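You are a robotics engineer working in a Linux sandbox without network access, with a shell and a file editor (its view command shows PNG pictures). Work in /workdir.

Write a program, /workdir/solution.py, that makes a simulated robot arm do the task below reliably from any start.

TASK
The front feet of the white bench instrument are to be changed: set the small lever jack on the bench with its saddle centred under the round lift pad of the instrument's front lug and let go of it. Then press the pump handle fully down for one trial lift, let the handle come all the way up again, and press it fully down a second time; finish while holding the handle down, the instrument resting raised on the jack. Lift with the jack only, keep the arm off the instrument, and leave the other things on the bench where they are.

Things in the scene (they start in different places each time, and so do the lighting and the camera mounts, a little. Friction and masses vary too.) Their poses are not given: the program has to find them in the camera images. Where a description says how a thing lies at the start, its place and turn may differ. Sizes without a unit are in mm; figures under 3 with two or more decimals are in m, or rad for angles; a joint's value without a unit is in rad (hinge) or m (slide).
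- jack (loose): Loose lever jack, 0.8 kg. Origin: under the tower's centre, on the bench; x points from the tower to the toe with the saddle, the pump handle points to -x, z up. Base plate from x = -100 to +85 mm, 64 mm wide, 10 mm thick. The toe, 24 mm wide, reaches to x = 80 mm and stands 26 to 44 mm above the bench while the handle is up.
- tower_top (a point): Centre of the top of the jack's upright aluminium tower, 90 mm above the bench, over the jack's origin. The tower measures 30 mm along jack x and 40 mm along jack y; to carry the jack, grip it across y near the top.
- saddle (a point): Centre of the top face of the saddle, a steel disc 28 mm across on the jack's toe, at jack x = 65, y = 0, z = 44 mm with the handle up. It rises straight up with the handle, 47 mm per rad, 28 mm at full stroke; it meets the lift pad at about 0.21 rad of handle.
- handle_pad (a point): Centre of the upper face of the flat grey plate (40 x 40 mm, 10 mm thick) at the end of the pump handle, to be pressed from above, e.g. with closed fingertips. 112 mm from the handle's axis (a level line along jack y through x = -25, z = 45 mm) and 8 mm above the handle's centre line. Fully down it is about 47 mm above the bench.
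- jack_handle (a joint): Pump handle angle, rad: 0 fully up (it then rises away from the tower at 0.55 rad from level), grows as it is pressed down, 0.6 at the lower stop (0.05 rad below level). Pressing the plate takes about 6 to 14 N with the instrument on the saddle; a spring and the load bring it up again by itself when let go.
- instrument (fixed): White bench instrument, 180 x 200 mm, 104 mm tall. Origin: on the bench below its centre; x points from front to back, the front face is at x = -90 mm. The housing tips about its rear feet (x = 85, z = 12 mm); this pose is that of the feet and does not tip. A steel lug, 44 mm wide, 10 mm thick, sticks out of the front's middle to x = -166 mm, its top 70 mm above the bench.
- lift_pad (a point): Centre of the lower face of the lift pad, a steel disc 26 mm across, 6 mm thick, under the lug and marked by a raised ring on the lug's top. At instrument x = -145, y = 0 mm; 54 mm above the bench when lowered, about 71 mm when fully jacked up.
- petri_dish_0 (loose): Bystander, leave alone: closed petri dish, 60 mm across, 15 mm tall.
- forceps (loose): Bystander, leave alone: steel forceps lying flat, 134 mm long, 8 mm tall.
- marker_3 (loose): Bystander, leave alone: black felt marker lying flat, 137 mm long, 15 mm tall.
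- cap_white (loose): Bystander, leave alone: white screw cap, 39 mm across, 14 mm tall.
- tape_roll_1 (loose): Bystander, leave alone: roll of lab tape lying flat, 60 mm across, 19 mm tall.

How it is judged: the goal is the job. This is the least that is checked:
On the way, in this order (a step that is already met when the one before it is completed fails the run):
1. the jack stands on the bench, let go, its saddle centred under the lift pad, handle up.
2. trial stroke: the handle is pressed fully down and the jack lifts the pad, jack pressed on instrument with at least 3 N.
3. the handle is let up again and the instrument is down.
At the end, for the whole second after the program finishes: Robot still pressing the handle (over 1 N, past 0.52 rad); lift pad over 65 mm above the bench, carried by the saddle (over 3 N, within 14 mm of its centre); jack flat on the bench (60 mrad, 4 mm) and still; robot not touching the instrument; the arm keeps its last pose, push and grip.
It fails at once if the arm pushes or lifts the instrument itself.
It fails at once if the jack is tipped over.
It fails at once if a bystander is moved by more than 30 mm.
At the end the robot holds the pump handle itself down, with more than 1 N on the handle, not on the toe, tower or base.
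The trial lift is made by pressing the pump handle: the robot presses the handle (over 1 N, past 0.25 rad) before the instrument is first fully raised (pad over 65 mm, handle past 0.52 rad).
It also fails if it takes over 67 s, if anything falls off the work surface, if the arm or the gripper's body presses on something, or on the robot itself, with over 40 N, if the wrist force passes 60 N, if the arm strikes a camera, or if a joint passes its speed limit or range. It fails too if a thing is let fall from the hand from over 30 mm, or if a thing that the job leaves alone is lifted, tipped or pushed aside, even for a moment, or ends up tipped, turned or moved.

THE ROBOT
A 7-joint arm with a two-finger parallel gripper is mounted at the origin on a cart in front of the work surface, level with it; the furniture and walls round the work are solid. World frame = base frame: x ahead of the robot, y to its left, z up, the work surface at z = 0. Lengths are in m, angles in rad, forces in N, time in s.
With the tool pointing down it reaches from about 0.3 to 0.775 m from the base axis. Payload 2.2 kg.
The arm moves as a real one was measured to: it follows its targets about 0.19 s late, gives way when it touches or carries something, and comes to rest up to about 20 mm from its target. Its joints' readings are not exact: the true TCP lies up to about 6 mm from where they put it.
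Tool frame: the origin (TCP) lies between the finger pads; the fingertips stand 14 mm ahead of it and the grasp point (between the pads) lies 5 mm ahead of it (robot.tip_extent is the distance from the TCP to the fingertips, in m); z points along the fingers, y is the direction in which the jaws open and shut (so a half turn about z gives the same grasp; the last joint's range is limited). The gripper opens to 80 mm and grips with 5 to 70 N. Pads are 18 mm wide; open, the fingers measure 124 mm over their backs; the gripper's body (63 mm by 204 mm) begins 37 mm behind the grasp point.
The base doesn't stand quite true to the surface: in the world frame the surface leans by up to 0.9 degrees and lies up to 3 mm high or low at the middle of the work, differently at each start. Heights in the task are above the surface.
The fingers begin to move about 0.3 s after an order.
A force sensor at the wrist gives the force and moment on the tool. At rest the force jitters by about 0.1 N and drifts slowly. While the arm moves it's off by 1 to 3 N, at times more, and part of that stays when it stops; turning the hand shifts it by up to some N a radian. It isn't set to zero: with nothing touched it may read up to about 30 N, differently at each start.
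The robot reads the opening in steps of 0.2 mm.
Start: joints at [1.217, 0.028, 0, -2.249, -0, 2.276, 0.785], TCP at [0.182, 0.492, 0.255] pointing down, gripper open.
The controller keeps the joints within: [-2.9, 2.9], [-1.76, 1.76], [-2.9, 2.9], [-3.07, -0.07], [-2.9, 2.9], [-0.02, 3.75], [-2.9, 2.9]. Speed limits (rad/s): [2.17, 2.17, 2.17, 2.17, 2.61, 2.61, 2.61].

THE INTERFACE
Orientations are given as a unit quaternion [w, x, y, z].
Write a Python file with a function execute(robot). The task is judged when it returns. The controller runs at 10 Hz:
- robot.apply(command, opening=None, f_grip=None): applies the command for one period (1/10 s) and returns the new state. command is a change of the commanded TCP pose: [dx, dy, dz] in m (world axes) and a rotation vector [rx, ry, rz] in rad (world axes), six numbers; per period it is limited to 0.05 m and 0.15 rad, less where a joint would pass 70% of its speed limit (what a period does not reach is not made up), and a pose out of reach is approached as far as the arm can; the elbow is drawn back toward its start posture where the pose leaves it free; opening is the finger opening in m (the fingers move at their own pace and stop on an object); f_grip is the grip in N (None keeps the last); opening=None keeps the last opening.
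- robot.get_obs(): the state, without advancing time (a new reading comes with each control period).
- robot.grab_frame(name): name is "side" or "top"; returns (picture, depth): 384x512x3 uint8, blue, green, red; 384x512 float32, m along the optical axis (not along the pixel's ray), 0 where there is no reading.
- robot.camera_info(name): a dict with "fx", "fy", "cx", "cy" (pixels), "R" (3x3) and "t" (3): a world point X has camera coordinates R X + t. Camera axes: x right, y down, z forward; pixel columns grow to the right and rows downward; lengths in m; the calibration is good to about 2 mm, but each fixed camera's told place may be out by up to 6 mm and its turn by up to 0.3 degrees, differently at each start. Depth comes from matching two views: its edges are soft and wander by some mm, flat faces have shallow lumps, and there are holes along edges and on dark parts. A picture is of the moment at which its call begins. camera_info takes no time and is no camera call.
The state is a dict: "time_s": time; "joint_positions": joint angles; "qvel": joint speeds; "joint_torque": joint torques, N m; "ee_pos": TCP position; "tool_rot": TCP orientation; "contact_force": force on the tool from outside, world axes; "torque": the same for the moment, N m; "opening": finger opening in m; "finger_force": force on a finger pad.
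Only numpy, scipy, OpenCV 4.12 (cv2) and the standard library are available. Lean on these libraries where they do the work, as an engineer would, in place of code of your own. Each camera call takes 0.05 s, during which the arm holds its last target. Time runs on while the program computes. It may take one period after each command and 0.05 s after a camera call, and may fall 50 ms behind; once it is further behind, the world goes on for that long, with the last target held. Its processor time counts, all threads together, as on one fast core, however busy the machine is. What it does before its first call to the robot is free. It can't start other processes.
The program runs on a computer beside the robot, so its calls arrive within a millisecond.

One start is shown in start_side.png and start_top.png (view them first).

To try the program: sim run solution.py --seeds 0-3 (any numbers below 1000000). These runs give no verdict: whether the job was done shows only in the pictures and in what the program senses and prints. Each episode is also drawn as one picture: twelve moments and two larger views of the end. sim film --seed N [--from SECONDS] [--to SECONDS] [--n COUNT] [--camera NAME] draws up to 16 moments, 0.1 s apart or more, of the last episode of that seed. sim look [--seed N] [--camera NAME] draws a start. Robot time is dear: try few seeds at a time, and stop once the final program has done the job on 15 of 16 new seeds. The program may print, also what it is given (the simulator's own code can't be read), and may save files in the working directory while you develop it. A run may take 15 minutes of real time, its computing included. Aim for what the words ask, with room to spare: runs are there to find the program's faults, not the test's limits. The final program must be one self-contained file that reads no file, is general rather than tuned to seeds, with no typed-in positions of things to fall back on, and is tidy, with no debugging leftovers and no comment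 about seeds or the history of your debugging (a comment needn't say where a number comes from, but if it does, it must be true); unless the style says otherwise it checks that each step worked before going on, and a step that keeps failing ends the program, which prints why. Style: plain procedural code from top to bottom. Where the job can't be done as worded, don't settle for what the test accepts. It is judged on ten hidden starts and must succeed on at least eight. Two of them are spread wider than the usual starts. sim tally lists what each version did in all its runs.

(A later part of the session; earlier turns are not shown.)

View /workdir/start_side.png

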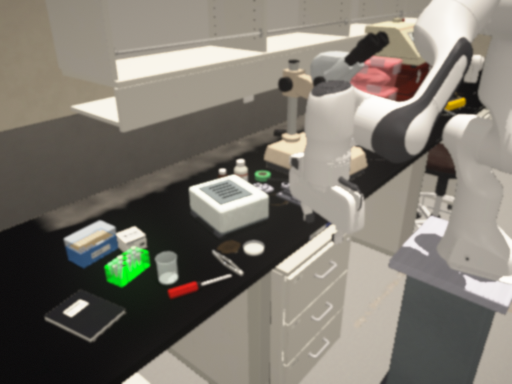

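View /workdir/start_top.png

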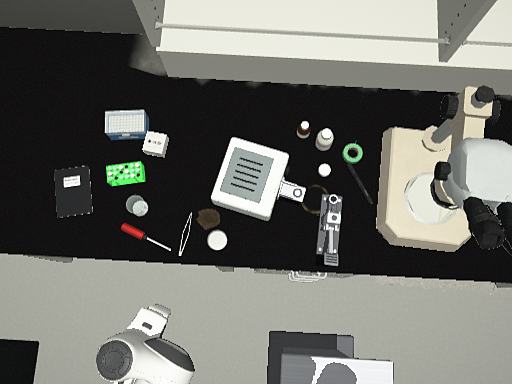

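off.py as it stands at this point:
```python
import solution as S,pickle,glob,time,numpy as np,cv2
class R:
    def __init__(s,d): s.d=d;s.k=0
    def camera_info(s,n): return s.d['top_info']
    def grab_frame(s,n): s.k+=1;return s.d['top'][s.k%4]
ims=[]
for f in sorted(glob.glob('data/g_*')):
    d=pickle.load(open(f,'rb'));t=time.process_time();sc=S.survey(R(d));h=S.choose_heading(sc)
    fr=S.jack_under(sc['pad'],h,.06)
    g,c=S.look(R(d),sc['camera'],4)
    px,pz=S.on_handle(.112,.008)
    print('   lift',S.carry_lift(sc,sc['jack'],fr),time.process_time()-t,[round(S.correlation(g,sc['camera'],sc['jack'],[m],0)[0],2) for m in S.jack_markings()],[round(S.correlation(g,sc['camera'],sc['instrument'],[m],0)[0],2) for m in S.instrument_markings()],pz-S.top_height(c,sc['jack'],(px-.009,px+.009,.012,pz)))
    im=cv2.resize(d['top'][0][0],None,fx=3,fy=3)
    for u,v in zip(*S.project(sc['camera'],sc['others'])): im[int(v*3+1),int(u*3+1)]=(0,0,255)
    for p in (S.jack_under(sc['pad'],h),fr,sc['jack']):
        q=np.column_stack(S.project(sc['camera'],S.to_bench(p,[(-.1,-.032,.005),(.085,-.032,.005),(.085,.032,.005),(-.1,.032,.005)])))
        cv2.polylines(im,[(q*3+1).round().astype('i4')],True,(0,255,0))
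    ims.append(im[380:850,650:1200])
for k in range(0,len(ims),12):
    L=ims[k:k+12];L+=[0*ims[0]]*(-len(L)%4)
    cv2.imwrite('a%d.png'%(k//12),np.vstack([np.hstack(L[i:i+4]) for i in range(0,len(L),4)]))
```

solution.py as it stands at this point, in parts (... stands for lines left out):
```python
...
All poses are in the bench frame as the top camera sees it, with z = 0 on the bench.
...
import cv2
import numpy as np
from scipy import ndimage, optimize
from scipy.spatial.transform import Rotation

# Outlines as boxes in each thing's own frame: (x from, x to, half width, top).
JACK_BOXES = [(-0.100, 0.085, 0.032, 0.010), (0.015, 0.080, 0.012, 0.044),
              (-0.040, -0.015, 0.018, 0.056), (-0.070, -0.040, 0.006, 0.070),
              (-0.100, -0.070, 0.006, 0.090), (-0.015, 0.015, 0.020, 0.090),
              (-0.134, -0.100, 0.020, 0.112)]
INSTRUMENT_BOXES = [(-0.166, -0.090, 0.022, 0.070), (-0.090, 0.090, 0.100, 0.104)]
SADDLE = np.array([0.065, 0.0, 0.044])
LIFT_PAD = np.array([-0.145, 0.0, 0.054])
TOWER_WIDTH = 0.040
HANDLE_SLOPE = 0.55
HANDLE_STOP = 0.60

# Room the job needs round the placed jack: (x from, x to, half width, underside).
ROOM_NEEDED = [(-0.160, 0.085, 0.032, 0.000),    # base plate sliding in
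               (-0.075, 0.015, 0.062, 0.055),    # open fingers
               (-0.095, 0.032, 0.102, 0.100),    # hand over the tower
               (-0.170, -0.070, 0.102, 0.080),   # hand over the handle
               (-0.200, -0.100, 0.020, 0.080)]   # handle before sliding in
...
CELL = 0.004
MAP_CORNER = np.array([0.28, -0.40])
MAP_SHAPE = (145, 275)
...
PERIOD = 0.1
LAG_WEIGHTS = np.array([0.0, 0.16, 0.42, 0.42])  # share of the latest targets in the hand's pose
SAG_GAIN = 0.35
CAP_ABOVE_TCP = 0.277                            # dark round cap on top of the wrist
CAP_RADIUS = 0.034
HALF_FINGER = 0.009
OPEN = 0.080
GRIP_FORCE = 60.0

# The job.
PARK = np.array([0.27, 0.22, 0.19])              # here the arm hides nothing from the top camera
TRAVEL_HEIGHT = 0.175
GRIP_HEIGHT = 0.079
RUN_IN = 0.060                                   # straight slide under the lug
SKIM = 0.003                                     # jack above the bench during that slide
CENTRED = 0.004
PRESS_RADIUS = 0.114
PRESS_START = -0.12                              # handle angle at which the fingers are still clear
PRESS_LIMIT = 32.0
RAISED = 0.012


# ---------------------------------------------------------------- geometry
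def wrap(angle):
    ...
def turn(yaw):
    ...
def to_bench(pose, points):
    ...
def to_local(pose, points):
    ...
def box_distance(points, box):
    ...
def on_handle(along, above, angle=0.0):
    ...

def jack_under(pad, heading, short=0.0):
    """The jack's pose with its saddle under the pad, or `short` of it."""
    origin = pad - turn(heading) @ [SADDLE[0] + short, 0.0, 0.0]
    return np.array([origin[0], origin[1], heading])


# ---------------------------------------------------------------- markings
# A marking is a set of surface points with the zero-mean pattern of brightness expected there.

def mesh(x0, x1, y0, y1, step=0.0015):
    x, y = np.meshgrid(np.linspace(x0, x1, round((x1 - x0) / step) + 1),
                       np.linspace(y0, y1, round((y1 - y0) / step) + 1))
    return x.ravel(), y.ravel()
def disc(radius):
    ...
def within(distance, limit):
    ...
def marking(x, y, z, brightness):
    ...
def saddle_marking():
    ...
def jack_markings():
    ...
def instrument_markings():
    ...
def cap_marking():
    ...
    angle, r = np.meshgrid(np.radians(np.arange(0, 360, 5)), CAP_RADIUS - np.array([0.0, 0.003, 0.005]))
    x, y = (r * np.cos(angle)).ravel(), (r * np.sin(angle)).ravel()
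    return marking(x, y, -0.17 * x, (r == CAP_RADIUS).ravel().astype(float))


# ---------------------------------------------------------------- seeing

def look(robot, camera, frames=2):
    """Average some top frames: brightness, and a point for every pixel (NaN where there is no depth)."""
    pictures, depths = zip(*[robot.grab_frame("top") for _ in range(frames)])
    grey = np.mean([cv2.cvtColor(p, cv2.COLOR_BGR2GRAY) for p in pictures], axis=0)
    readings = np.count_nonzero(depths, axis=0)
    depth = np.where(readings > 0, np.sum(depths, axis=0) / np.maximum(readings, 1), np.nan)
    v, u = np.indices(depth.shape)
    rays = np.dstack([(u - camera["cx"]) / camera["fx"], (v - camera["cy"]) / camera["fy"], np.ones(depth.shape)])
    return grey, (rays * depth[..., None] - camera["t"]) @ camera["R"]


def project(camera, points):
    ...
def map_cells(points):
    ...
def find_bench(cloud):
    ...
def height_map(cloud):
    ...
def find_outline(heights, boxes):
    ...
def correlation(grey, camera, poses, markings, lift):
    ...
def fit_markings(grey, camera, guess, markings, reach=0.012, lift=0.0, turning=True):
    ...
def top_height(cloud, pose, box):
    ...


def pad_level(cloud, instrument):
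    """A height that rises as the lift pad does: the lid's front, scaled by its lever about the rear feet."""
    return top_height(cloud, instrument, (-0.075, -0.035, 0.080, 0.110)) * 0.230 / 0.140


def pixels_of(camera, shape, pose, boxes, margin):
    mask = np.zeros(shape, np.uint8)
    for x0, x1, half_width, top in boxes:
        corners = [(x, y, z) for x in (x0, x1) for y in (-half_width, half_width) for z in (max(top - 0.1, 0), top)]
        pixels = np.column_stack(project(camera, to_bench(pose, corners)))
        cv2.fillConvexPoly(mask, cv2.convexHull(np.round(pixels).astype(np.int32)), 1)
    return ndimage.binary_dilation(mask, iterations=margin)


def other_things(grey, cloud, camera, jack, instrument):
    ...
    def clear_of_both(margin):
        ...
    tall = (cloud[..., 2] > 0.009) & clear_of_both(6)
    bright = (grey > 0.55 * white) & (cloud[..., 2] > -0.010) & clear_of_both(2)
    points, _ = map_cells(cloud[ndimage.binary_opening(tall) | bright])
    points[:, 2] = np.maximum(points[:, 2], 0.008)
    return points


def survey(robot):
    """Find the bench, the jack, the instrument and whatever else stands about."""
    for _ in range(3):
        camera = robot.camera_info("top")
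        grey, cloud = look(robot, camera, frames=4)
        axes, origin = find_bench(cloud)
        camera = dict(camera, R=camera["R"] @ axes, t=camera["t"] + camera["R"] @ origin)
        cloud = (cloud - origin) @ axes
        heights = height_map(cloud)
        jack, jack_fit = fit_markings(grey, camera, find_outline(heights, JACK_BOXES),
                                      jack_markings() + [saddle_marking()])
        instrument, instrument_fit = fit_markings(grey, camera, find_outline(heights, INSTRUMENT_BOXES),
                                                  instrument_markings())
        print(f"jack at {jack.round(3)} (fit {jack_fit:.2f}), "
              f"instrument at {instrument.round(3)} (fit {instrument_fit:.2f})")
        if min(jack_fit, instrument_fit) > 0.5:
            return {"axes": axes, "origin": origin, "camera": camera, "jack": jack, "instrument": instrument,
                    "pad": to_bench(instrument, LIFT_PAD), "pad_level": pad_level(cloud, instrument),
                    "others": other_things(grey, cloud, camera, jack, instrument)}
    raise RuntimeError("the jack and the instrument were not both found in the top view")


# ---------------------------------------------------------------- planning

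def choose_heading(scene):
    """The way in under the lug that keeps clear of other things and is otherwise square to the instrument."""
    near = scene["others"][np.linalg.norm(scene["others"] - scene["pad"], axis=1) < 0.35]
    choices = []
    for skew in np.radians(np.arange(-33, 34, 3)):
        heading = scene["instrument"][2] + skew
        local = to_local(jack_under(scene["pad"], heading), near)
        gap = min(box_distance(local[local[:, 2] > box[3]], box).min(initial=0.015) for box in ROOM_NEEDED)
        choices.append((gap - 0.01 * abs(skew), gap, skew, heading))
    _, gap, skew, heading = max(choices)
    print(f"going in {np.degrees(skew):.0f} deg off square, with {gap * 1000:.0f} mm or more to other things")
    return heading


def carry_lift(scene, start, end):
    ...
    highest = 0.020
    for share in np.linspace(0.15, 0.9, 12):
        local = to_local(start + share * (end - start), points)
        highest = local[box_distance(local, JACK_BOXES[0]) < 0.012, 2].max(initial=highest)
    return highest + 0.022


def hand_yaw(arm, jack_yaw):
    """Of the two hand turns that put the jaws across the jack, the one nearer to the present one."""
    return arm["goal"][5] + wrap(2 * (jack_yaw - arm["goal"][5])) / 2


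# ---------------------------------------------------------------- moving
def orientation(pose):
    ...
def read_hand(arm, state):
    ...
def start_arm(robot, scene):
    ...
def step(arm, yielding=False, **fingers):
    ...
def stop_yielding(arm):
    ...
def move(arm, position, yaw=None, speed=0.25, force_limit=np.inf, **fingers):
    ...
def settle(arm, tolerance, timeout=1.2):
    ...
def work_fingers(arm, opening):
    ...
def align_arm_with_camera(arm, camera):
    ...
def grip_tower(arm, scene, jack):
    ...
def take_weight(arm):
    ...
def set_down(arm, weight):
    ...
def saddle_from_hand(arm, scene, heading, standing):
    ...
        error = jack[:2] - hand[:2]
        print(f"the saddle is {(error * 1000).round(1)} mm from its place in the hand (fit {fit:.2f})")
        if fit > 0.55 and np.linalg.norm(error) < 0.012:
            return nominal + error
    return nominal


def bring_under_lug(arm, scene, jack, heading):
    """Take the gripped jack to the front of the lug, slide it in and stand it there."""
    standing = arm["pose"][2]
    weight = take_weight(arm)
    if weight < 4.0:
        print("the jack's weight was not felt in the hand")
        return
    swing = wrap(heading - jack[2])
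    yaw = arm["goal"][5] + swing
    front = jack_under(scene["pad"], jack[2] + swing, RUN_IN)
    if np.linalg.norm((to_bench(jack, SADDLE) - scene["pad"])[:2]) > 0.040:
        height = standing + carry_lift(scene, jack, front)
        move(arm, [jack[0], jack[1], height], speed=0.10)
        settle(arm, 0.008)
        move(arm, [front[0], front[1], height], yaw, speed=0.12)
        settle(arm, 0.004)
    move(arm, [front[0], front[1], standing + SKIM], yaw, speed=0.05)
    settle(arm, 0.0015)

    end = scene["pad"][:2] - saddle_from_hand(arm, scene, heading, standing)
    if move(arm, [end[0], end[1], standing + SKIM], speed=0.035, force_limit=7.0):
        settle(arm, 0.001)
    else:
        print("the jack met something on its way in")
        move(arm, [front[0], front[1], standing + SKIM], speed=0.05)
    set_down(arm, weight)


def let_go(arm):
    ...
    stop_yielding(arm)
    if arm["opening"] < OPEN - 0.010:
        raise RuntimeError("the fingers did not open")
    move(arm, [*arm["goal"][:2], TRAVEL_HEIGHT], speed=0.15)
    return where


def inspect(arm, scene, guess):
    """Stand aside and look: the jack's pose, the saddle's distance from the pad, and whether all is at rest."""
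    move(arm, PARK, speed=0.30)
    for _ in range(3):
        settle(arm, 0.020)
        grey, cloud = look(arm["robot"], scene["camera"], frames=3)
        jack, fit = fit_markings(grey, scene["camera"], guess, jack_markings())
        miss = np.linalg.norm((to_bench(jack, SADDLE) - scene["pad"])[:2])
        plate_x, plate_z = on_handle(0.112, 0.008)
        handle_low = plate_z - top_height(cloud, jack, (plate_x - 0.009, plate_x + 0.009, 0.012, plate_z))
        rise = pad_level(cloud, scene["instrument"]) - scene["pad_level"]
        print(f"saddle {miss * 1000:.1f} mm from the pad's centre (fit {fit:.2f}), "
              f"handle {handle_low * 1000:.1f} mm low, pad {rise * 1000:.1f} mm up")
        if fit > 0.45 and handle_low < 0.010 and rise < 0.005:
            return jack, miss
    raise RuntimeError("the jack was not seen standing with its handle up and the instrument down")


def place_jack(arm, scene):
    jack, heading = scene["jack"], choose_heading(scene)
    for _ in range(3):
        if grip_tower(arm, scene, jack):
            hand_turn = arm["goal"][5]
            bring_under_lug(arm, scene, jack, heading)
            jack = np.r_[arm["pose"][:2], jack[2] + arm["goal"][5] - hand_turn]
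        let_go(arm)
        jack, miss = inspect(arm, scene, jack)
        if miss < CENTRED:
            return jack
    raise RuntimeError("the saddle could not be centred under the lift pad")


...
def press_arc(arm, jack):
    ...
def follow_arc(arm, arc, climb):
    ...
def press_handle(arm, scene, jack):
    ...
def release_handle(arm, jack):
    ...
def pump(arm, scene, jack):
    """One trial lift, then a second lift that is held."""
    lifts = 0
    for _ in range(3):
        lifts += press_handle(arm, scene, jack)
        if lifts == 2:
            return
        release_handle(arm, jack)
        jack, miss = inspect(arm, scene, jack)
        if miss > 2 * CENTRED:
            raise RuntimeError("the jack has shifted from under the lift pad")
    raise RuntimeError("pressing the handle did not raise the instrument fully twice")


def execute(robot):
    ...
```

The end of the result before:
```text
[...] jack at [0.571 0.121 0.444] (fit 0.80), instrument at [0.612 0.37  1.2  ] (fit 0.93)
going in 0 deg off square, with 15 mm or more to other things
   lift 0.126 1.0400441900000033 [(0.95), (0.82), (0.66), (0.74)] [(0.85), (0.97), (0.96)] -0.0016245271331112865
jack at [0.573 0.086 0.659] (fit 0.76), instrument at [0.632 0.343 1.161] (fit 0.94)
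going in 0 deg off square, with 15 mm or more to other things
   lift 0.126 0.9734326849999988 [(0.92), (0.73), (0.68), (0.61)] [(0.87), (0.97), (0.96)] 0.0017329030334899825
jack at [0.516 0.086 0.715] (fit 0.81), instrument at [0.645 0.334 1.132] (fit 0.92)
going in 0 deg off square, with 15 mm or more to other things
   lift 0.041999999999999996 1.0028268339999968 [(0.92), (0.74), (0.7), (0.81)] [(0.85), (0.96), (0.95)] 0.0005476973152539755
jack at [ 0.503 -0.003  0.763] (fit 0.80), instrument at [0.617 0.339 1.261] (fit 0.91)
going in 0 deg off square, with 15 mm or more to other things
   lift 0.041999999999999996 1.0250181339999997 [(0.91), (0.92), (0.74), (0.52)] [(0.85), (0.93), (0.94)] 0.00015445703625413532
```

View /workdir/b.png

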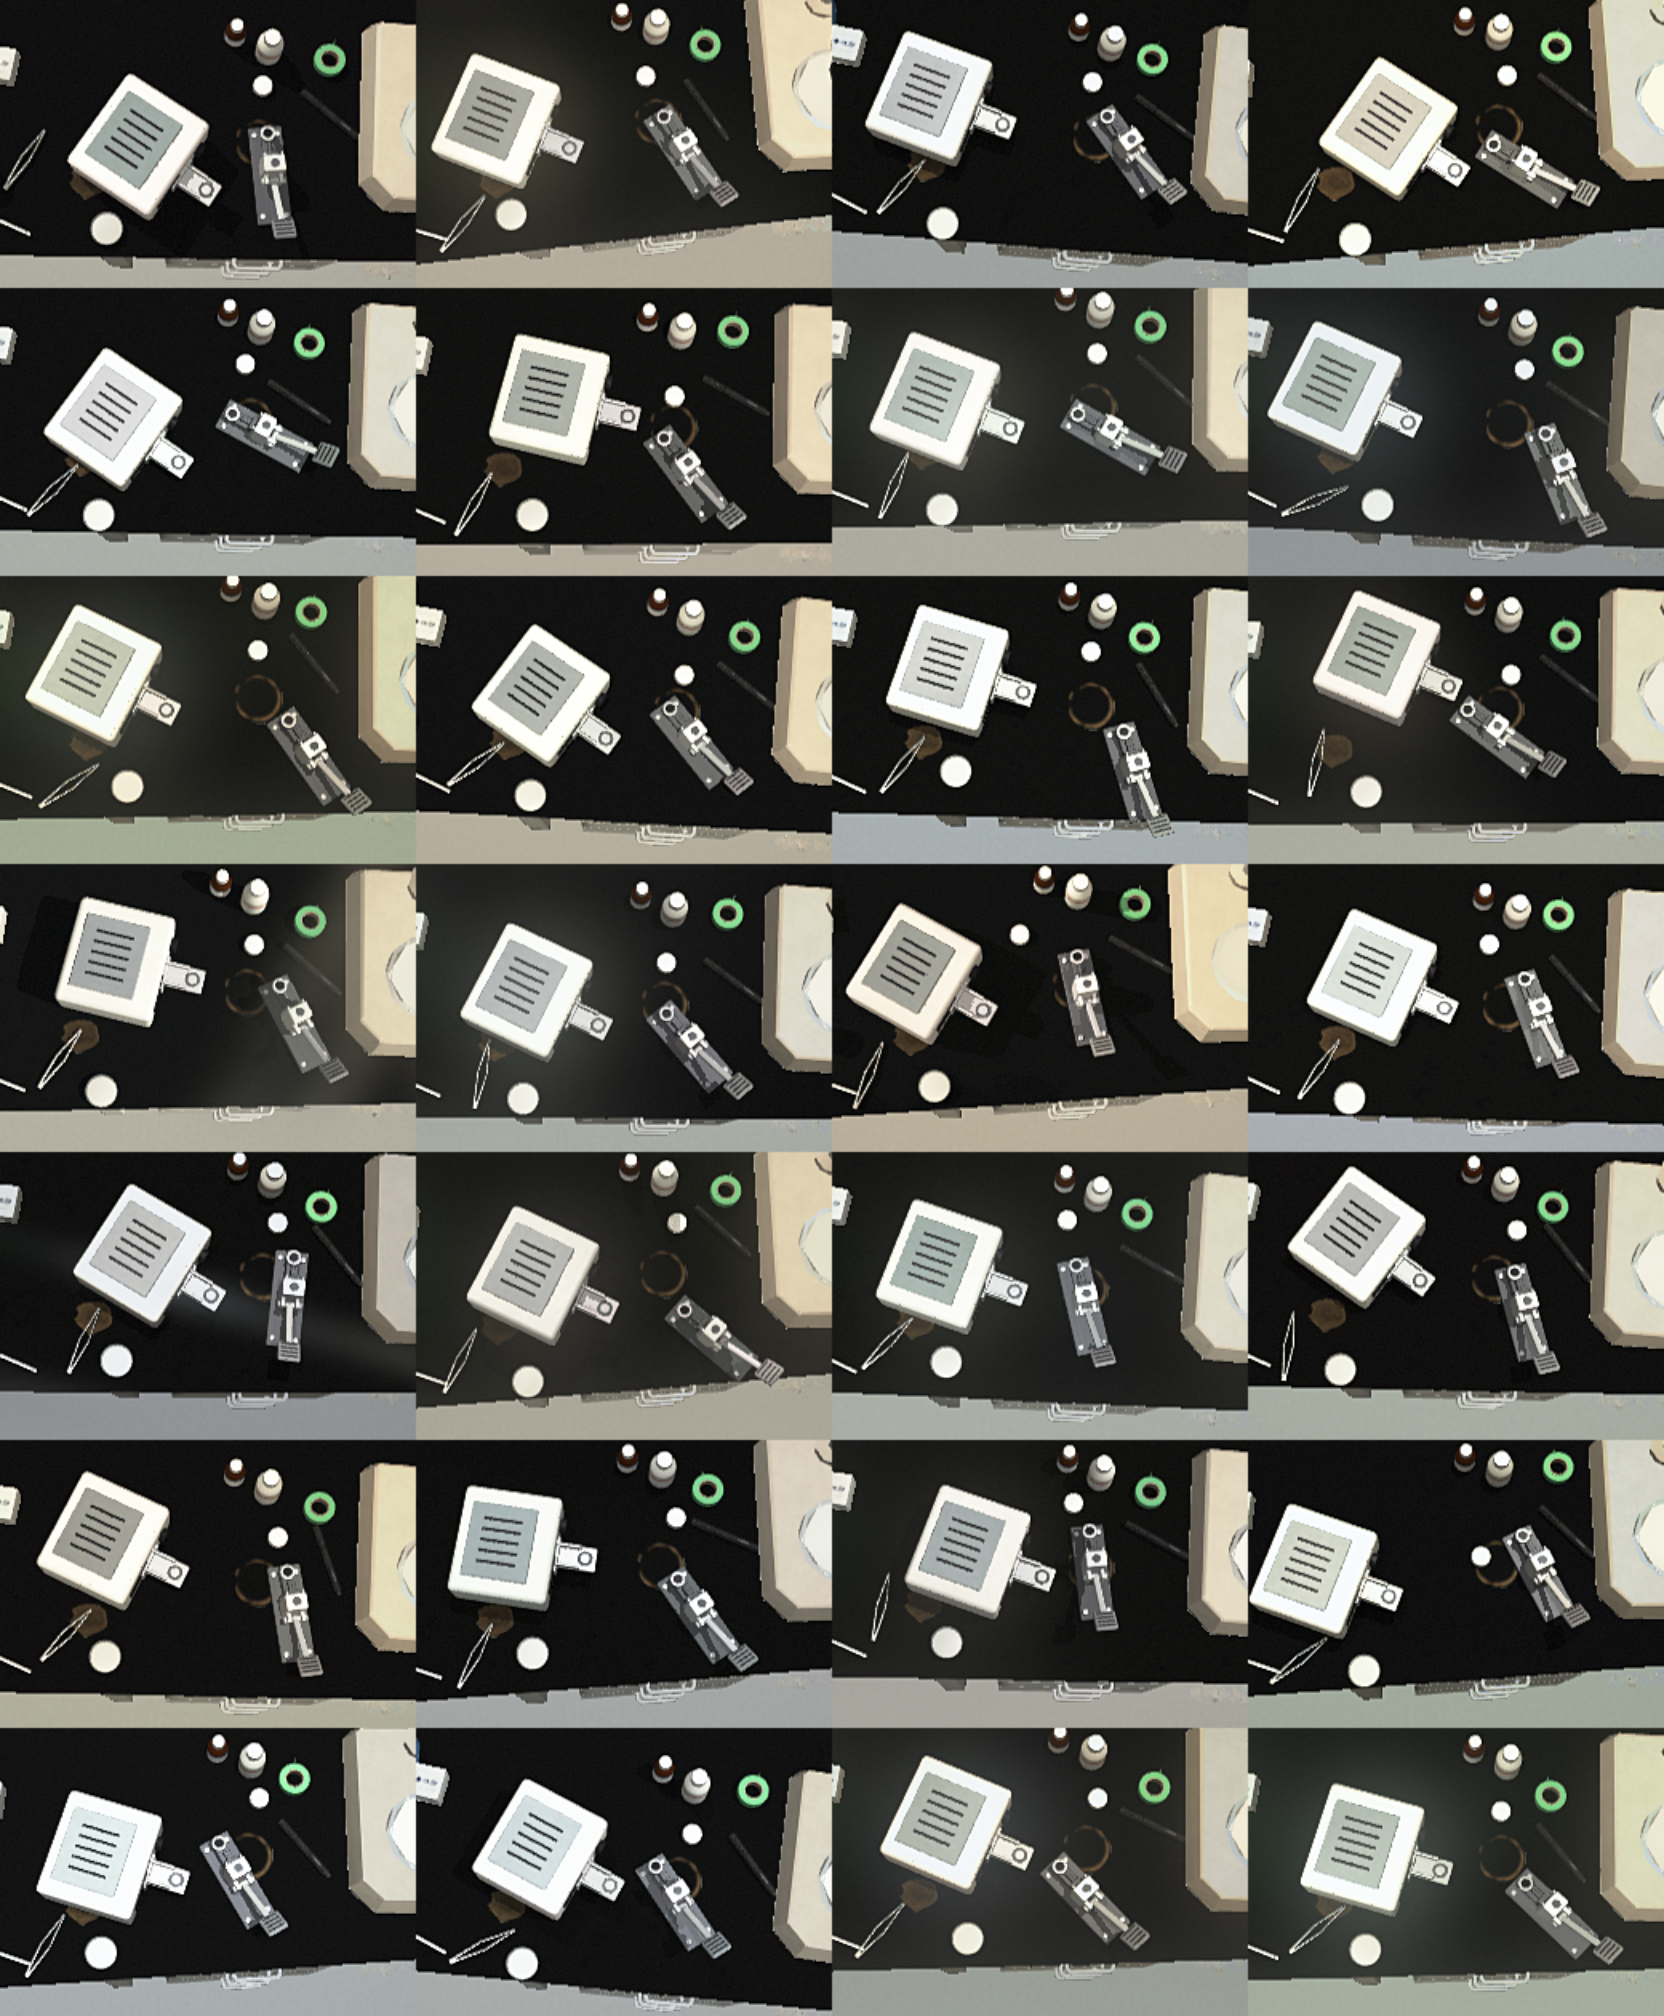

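```bash
cd /workdir; python3 - <<'E'
s=open('solution.py').read()
a=s.index("def pixels_of");b=s.index("def survey")
s=s[:a]+'''def pixels_of(camera, shape, pose, boxes, margin, underside=0.0):
    """Mask of the pixels that the boxes cover, widened by a margin in pixels."""
    mask = np.zeros(shape, np.uint8)
    for x0, x1, half_width, top in boxes:
        corners = [(x, y, z) for x in (x0, x1) for y in (-half_width, half_width) for z in (underside, top)]
        pixels = np.column_stack(project(camera, to_bench(pose, corners)))
        cv2.fillConvexPoly(mask, cv2.convexHull(np.round(pixels).astype(np.int32)), 1)
    return ndimage.binary_dilation(mask, np.ones((3, 3)), iterations=margin)


def other_things(grey, cloud, camera, jack, instrument):
    """Points on everything but the jack and the instrument."""
    def covered(margin):
        lug = pixels_of(camera, grey.shape, instrument, [LUG], margin, underside=0.060)
        return lug, (lug | pixels_of(camera, grey.shape, instrument, [HOUSING], margin)
                     | pixels_of(camera, grey.shape, jack, JACK_BOXES, margin))

    tall = ndimage.binary_opening((cloud[..., 2] > 0.009) & ~covered(5)[1])

    # Thin steel shows only by its brightness. What shows on both sides of the lug goes on beneath it.
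    lug, known = covered(2)
    white = np.percentile(grey[pixels_of(camera, grey.shape, instrument, [HOUSING], 1)], 80)
    bright = (grey > 0.5 * white) & ~known & ~(np.abs(cloud[..., 2]) > 0.030)
    beside_lug = bright & covered(5)[0]
    if beside_lug.any():
        hull = cv2.convexHull(cv2.findNonZero(beside_lug.astype(np.uint8)))
        bright |= lug & (cv2.fillConvexPoly(np.zeros(grey.shape, np.uint8), hull, 1) > 0)
    eye = -camera["t"] @ camera["R"]
    rays = pixel_rays(camera, grey.shape)[bright & ~tall] @ camera["R"]
    flat = eye + rays * (0.006 - eye[2]) / rays[:, 2:]
    return map_cells(np.vstack([cloud[tall], flat]))[0]


'''+s[b:]
s=s.replace('''INSTRUMENT_BOXES = [(-0.166, -0.090, 0.022, 0.070), (-0.090, 0.090, 0.100, 0.104)]
''','''LUG = (-0.166, -0.090, 0.022, 0.070)
HOUSING = (-0.090, 0.090, 0.100, 0.104)
''').replace("find_outline(heights, INSTRUMENT_BOXES)","find_outline(heights, [LUG, HOUSING])")
s=s.replace('''    v, u = np.indices(depth.shape)
    rays = np.dstack([(u - camera["cx"]) / camera["fx"], (v - camera["cy"]) / camera["fy"], np.ones(depth.shape)])
    return grey, (rays * depth''','''    return grey, (pixel_rays(camera, depth.shape) * depth''')
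s=s.replace('''def look(robot''','''def pixel_rays(camera, shape):
    v, u = np.indices(shape)
    return np.dstack([(u - camera["cx"]) / camera["fx"], (v - camera["cy"]) / camera["fy"], np.ones(shape)])


def look(robot''')
a=s.index("def choose_heading");b=s.index("def hand_yaw")
s=s[:a]+'''def choose_way_in(scene):
    """The jack's heading and the saddle's aim: square and dead centre, unless other things are in the way."""
    near = scene["others"][np.linalg.norm(scene["others"] - scene["pad"], axis=1) < 0.35]
    choices = []
    for skew in np.radians(np.arange(-33, 34, 3)):
        for short in (0.0, 0.002, 0.004):
            local = to_local(jack_under(scene["pad"], scene["instrument"][2] + skew, short), near)
            gap = min(box_distance(local[local[:, 2] > box[3]], box).min(initial=0.015) for box in ROOM_NEEDED)
            choices.append((gap + 2 * min(gap, 0.004) - 0.01 * abs(skew) - 2 * short, gap, skew, short))
    _, gap, skew, short = max(choices)
    print(f"way in: {np.degrees(skew):.0f} deg off square, {short * 1000:.0f} mm short, "
          f"at least {gap * 1000:.0f} mm from other things")
    if gap < -0.002:
        raise RuntimeError("there is no room for the jack under the lug without moving something else")
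    heading = scene["instrument"][2] + skew
    return heading, to_bench(jack_under(scene["pad"], heading, short), SADDLE)


def lug_gap(scene, jack):
    """Level gap between the lug and the jack's base plate."""
    x, y = mesh(LUG[0], LUG[1], -LUG[2], LUG[2], 0.004)
    lug = to_bench(scene["instrument"], np.column_stack([x, y, 0 * x]))
    return box_distance(to_local(jack, lug), JACK_BOXES[0]).min()


def carry_lift(scene, start, end):
    """How high to lift the jack so that it passes over whatever lies between two poses."""
    points = scene["others"][scene["others"][:, 2] < 0.13]
    highest = 0.020
    for share in np.linspace(0.15, 0.9, 12):
        jack = start + share * (end - start)
        highest = points[box_distance(to_local(jack, points), JACK_BOXES[0]) < 0.012, 2].max(initial=highest)
        if lug_gap(scene, jack) < LUG_ROOM:
            highest = max(highest, LUG[3] + 0.015)
    return highest + 0.022


'''+s[b:]
s=s.replace("CENTRED = 0.004\n","LUG_ROOM = 0.014                                 # gap to the lug while the jack is lifted beside it\nCENTRED = 0.004\n")
a=s.index("def bring_under_lug");b=s.index("def inspect")
s=s[:a]+'''def bring_under_lug(arm, scene, jack, heading, aim):
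    """Take the gripped jack to the front of the lug, slide it in and stand it there."""
    standing = arm["pose"][2]
    weight = take_weight(arm)
    if weight < 4.0:
        print("the jack's weight was not felt in the hand")
        return

    if lug_gap(scene, jack) < LUG_ROOM:
        while lug_gap(scene, jack) < LUG_ROOM:
            jack = jack - 0.002 * turn(heading)[:, 0]
        move(arm, [jack[0], jack[1], standing + SKIM], speed=0.05)

    swing = wrap(heading - jack[2])
    yaw = arm["goal"][5] + swing
    front = jack_under(aim, jack[2] + swing, RUN_IN)
    if np.linalg.norm(front[:2] - jack[:2]) > 0.020 or abs(swing) > 0.1:
        height = standing + carry_lift(scene, jack, front)
        move(arm, [jack[0], jack[1], height], speed=0.08)
        settle(arm, 0.008)
        move(arm, [front[0], front[1], height], yaw, speed=0.12)
        settle(arm, 0.004)
    move(arm, [front[0], front[1], standing + SKIM], yaw, speed=0.05)
    settle(arm, 0.0015)

    end = aim[:2] - saddle_from_hand(arm, scene, heading, standing)
    if move(arm, [end[0], end[1], standing + SKIM], speed=0.035, force_limit=7.0):
        settle(arm, 0.001)
    else:
        print("the jack met something on its way in")
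        move(arm, [front[0], front[1], standing + SKIM], speed=0.05)
    set_down(arm, weight)


def let_go(arm):
    work_fingers(arm, OPEN)
    stop_yielding(arm)
    if arm["opening"] < OPEN - 0.010:
        raise RuntimeError("the fingers did not open")
    move(arm, [*arm["goal"][:2], TRAVEL_HEIGHT], speed=0.15)


'''+s[b:]
s=s.replace('''    jack, heading = scene["jack"], choose_heading(scene)
''','''    jack = scene["jack"]
    heading, aim = choose_way_in(scene)
''').replace("bring_under_lug(arm, scene, jack, heading)\n","bring_under_lug(arm, scene, jack, heading, aim)\n")
s=s.replace('''        jack, miss = inspect(arm, scene, jack)
        if miss < CENTRED:''','''        jack = inspect(arm, scene, jack)
        if saddle_miss(jack, aim) < CENTRED:''')
s=s.replace('''        jack, miss = inspect(arm, scene, jack)
        if miss > 2 * CENTRED:''','''        jack = inspect(arm, scene, jack)
        if saddle_miss(jack, scene["pad"]) > 0.010:''')
s=s.replace('''        miss = np.linalg.norm((to_bench(jack, SADDLE) - scene["pad"])[:2])
''','''        miss = saddle_miss(jack, scene["pad"])
''').replace("            return jack, miss\n","            return jack\n")
s=s.replace('''"""Stand aside and look: the jack's pose, the saddle's distance from the pad, and whether all is at rest."""''','''"""Stand aside, check that the handle is up and the instrument down, and return the jack's pose."""''')
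s=s.replace('''# ---------------------------------------------------------------- markings''','''def saddle_miss(jack, point):
    return np.linalg.norm((to_bench(jack, SADDLE) - point)[:2])


# ---------------------------------------------------------------- markings''')
open('solution.py','w').write(s)
s=open('off.py').read()
s=s.replace("h=S.choose_heading(sc)","h,aim=S.choose_way_in(sc);sc['pad']=aim")
s=s.replace(s[s.index("    print('   lift'"):s.index("    im=cv2.resize")],"    print('   lift %.3f gap %.3f t %.2f'%(S.carry_lift(sc,sc['jack'],fr),S.lug_gap(sc,sc['jack']),time.process_time()-t))\n").replace("380:850,650:1200","380:850,550:1100")
open('off.py','w').write(s)
E
python3 off.py | grep -v '^jack' | paste - -
cat > wrap.py <<'E'

import pickle as _pk, sys as _sys, time as _tm, builtins as _b
_exec=execute;_step=step;_look=look;_LOG=[];_FR=[];_R=[]
def print(*a): _b.print('%5.1f'%_R[0].get_obs()['time_s'],*a)
def step(arm,*a,**k):
    _step(arm,*a,**k);f=_sys._getframe(1);o=arm['robot'].get_obs()
    _LOG.append((f.f_code.co_name+'<'+f.f_back.f_code.co_name,o['time_s'],arm['goal'].copy(),arm['pose'].copy(),arm['sag'].copy(),arm['force'].copy(),arm['opening'],o['joint_positions']))
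def look(robot,camera,frames=2):
    g,c=_look(robot,camera,frames);_FR.append((_sys._getframe(1).f_code.co_name,g.astype('f4'),c.astype('f4'),camera));return g,c
def execute(robot):
    _R.append(robot);_exec(robot)
    name='data/r_%d.pkl'%(_tm.time_ns()//1000%10**10);print(name)
    _pk.dump((_LOG,_FR),open(name,'wb'))
E
cat > show.py <<'E'
import pickle,sys,numpy as np
np.set_printoptions(linewidth=250,suppress=True,precision=1,floatmode='fixed')
L,F=pickle.load(open(sys.argv[1],'rb'));a,b,st=map(float,sys.argv[2:5])
for n,t,g,p,s,f,o,q in L[::int(st)]:
    if a<=t<=b: print('%-30s %.1f'%(n,t),p[:3]*1e3,((p-g)*1e3)[:3],((p-g)*1e3)[3:].round().astype(int),(s[:3]*1e3).round().astype(int),f-L[0][5],'%.0f'%(o*1e3))
E
cat solution.py wrap.py > dev.py; sim run dev.py --seeds 0-1
```

View /workdir/a0.png

```text
way in: 0 deg off square, 0 mm short, at least 15 mm from other things	   lift 0.042 gap 0.050 t 1.24
way in: 0 deg off square, 0 mm short, at least 15 mm from other things	   lift 0.042 gap 0.154 t 1.20
way in: 0 deg off square, 0 mm short, at least 15 mm from other things	   lift 0.042 gap 0.140 t 1.08
way in: 0 deg off square, 0 mm short, at least 15 mm from other things	   lift 0.042 gap 0.132 t 1.18
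way in: 0 deg off square, 0 mm short, at least 15 mm from other things	   lift 0.042 gap 0.117 t 1.12
way in: 0 deg off square, 0 mm short, at least 15 mm from other things	   lift 0.042 gap 0.152 t 1.14
way in: 0 deg off square, 0 mm short, at least 15 mm from other things	   lift 0.042 gap 0.060 t 1.10
way in: -6 deg off square, 0 mm short, at least -2 mm from other things	   lift 0.042 gap 0.156 t 1.13
way in: 12 deg off square, 0 mm short, at least 15 mm from other things	   lift 0.107 gap 0.063 t 1.17
way in: 0 deg off square, 0 mm short, at least 15 mm from other things	   lift 0.042 gap 0.124 t 1.01
way in: 0 deg off square, 0 mm short, at least 15 mm from other things	   lift 0.042 gap 0.116 t 1.11
way in: 12 deg off square, 0 mm short, at least 15 mm from other things	   lift 0.107 gap 0.031 t 1.06
way in: 12 deg off square, 0 mm short, at least 15 mm from other things	   lift 0.107 gap 0.076 t 0.95
way in: 0 deg off square, 0 mm short, at least 15 mm from other things	   lift 0.042 gap 0.018 t 1.08
way in: 0 deg off square, 0 mm short, at least 15 mm from other things	   lift 0.042 gap 0.052 t 1.00
way in: 0 deg off square, 0 mm short, at least 15 mm from other things	   lift 0.042 gap 0.171 t 1.02
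way in: 0 deg off square, 0 mm short, at least 15 mm from other things	   lift 0.042 gap 0.117 t 1.05
way in: 6 deg off square, 0 mm short, at least 15 mm from other things	   lift 0.042 gap 0.076 t 1.02
way in: 0 deg off square, 0 mm short, at least 15 mm from other things	   lift 0.042 gap 0.104 t 1.00
way in: 0 deg off square, 0 mm short, at least 15 mm from other things	   lift 0.107 gap 0.008 t 1.05
way in: 0 deg off square, 0 mm short, at least 15 mm from other things	   lift 0.042 gap 0.085 t 1.09
way in: 0 deg off square, 0 mm short, at least 15 mm from other things	   lift 0.042 gap 0.056 t 1.10
way in: 0 deg off square, 0 mm short, at least 15 mm from other things	   lift 0.042 gap 0.133 t 1.16
way in: 0 deg off square, 0 mm short, at least 15 mm from other things	   lift 0.042 gap 0.104 t 1.10
way in: 0 deg off square, 0 mm short, at least 15 mm from other things	   lift 0.107 gap 0.085 t 1.12
way in: 6 deg off square, 0 mm short, at least 15 mm from other things	   lift 0.042 gap 0.070 t 1.08
way in: 0 deg off square, 0 mm short, at least 15 mm from other things	   lift 0.107 gap 0.065 t 0.99
way in: 0 deg off square, 0 mm short, at least 15 mm from other things	   lift 0.042 gap 0.119 t 1.02
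way in: 0 deg off square, 0 mm short, at least 15 mm from other things	   lift 0.042 gap 0.150 t 1.05
way in: 0 deg off square, 0 mm short, at least 15 mm from other things	   lift 0.042 gap 0.083 t 1.04
way in: 0 deg off square, 0 mm short, at least 15 mm from other things	   lift 0.107 gap 0.042 t 1.13
way in: 0 deg off square, 0 mm short, at least 15 mm from other things	   lift 0.042 gap 0.219 t 1.09
way in: 0 deg off square, 0 mm short, at least 15 mm from other things	   lift 0.107 gap 0.045 t 1.09
way in: 0 deg off square, 0 mm short, at least 15 mm from other things	   lift 0.107 gap 0.035 t 1.11
way in: 0 deg off square, 0 mm short, at least 15 mm from other things	   lift 0.042 gap 0.017 t 1.12
way in: 0 deg off square, 0 mm short, at least 15 mm from other things	   lift 0.042 gap 0.078 t 1.08
seed 0: ran (34.72 s, 0.87 s of it while the program computed)
  peaks (forces smoothed over 0.04 s; joint_speed as a share of its limit): {'wrist_N': 19.32, 'joint_speed': 0.43}
  printed:
      1.0 jack at [0.568 0.039 0.649] (fit 0.82), instrument at [0.688 0.319 0.94 ] (fit 0.93)
      1.1 way in: 0 deg off square, 0 mm short, at least 15 mm from other things
      4.7 the camera sees the wrist [ 1.  -0.8  2.9] mm from its reading (fit 0.82)
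      7.9 the fingers shut to 39.8 mm
     14.0 the saddle is [0.1 2.3] mm from its place in the hand (fit 0.88)
     22.3 saddle 0.6 mm from the pad's centre (fit 0.83), handle -4.8 mm low, pad -0.2 mm up
     28.6 handle at about 0.54 rad under 16.2 N, pad 17.5 mm up
     33.4 saddle 17.8 mm from the pad's centre (fit 0.84), handle -3.1 mm low, pad -0.2 mm up
     33.4 Stopped: the jack has shifted from under the lift pad.
     33.4 data/r_4695660006.pkl
seed 1: ran (34.92 s, 0.77 s of it while the program computed)
  peaks (forces smoothed over 0.04 s; joint_speed as a share of its limit): {'wrist_N': 17.5, 'joint_speed': 0.54}
  printed:
      0.9 jack at [0.521 0.079 0.261] (fit 0.81), instrument at [0.632 0.444 1.396] (fit 0.92)
      0.9 way in: 0 deg off square, 0 mm short, at least 15 mm from other things
      4.3 the camera sees the wrist [-5.5  5.3 -1.2] mm from its reading (fit 0.91)
      7.3 the fingers shut to 39.8 mm
     14.0 the saddle is [-2.9  2. ] mm from its place in the hand (fit 0.70)
     22.2 saddle 1.8 mm from the pad's centre (fit 0.78), handle 0.0 mm low, pad -0.0 mm up
     28.5 handle at about 0.53 rad under 14.6 N, pad 18.9 mm up
     33.6 saddle 15.0 mm from the pad's centre (fit 0.80), handle -0.9 mm low, pad 0.3 mm up
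     33.6 Stopped: the jack has shifted from under the lift pad.
     33.6 data/r_4695206195.pkl
seed 0 drawn, picture: /workdir/pics/film_40_0.png
seed 1 drawn, picture: /workdir/pics/film_40_1.png
2 run
```

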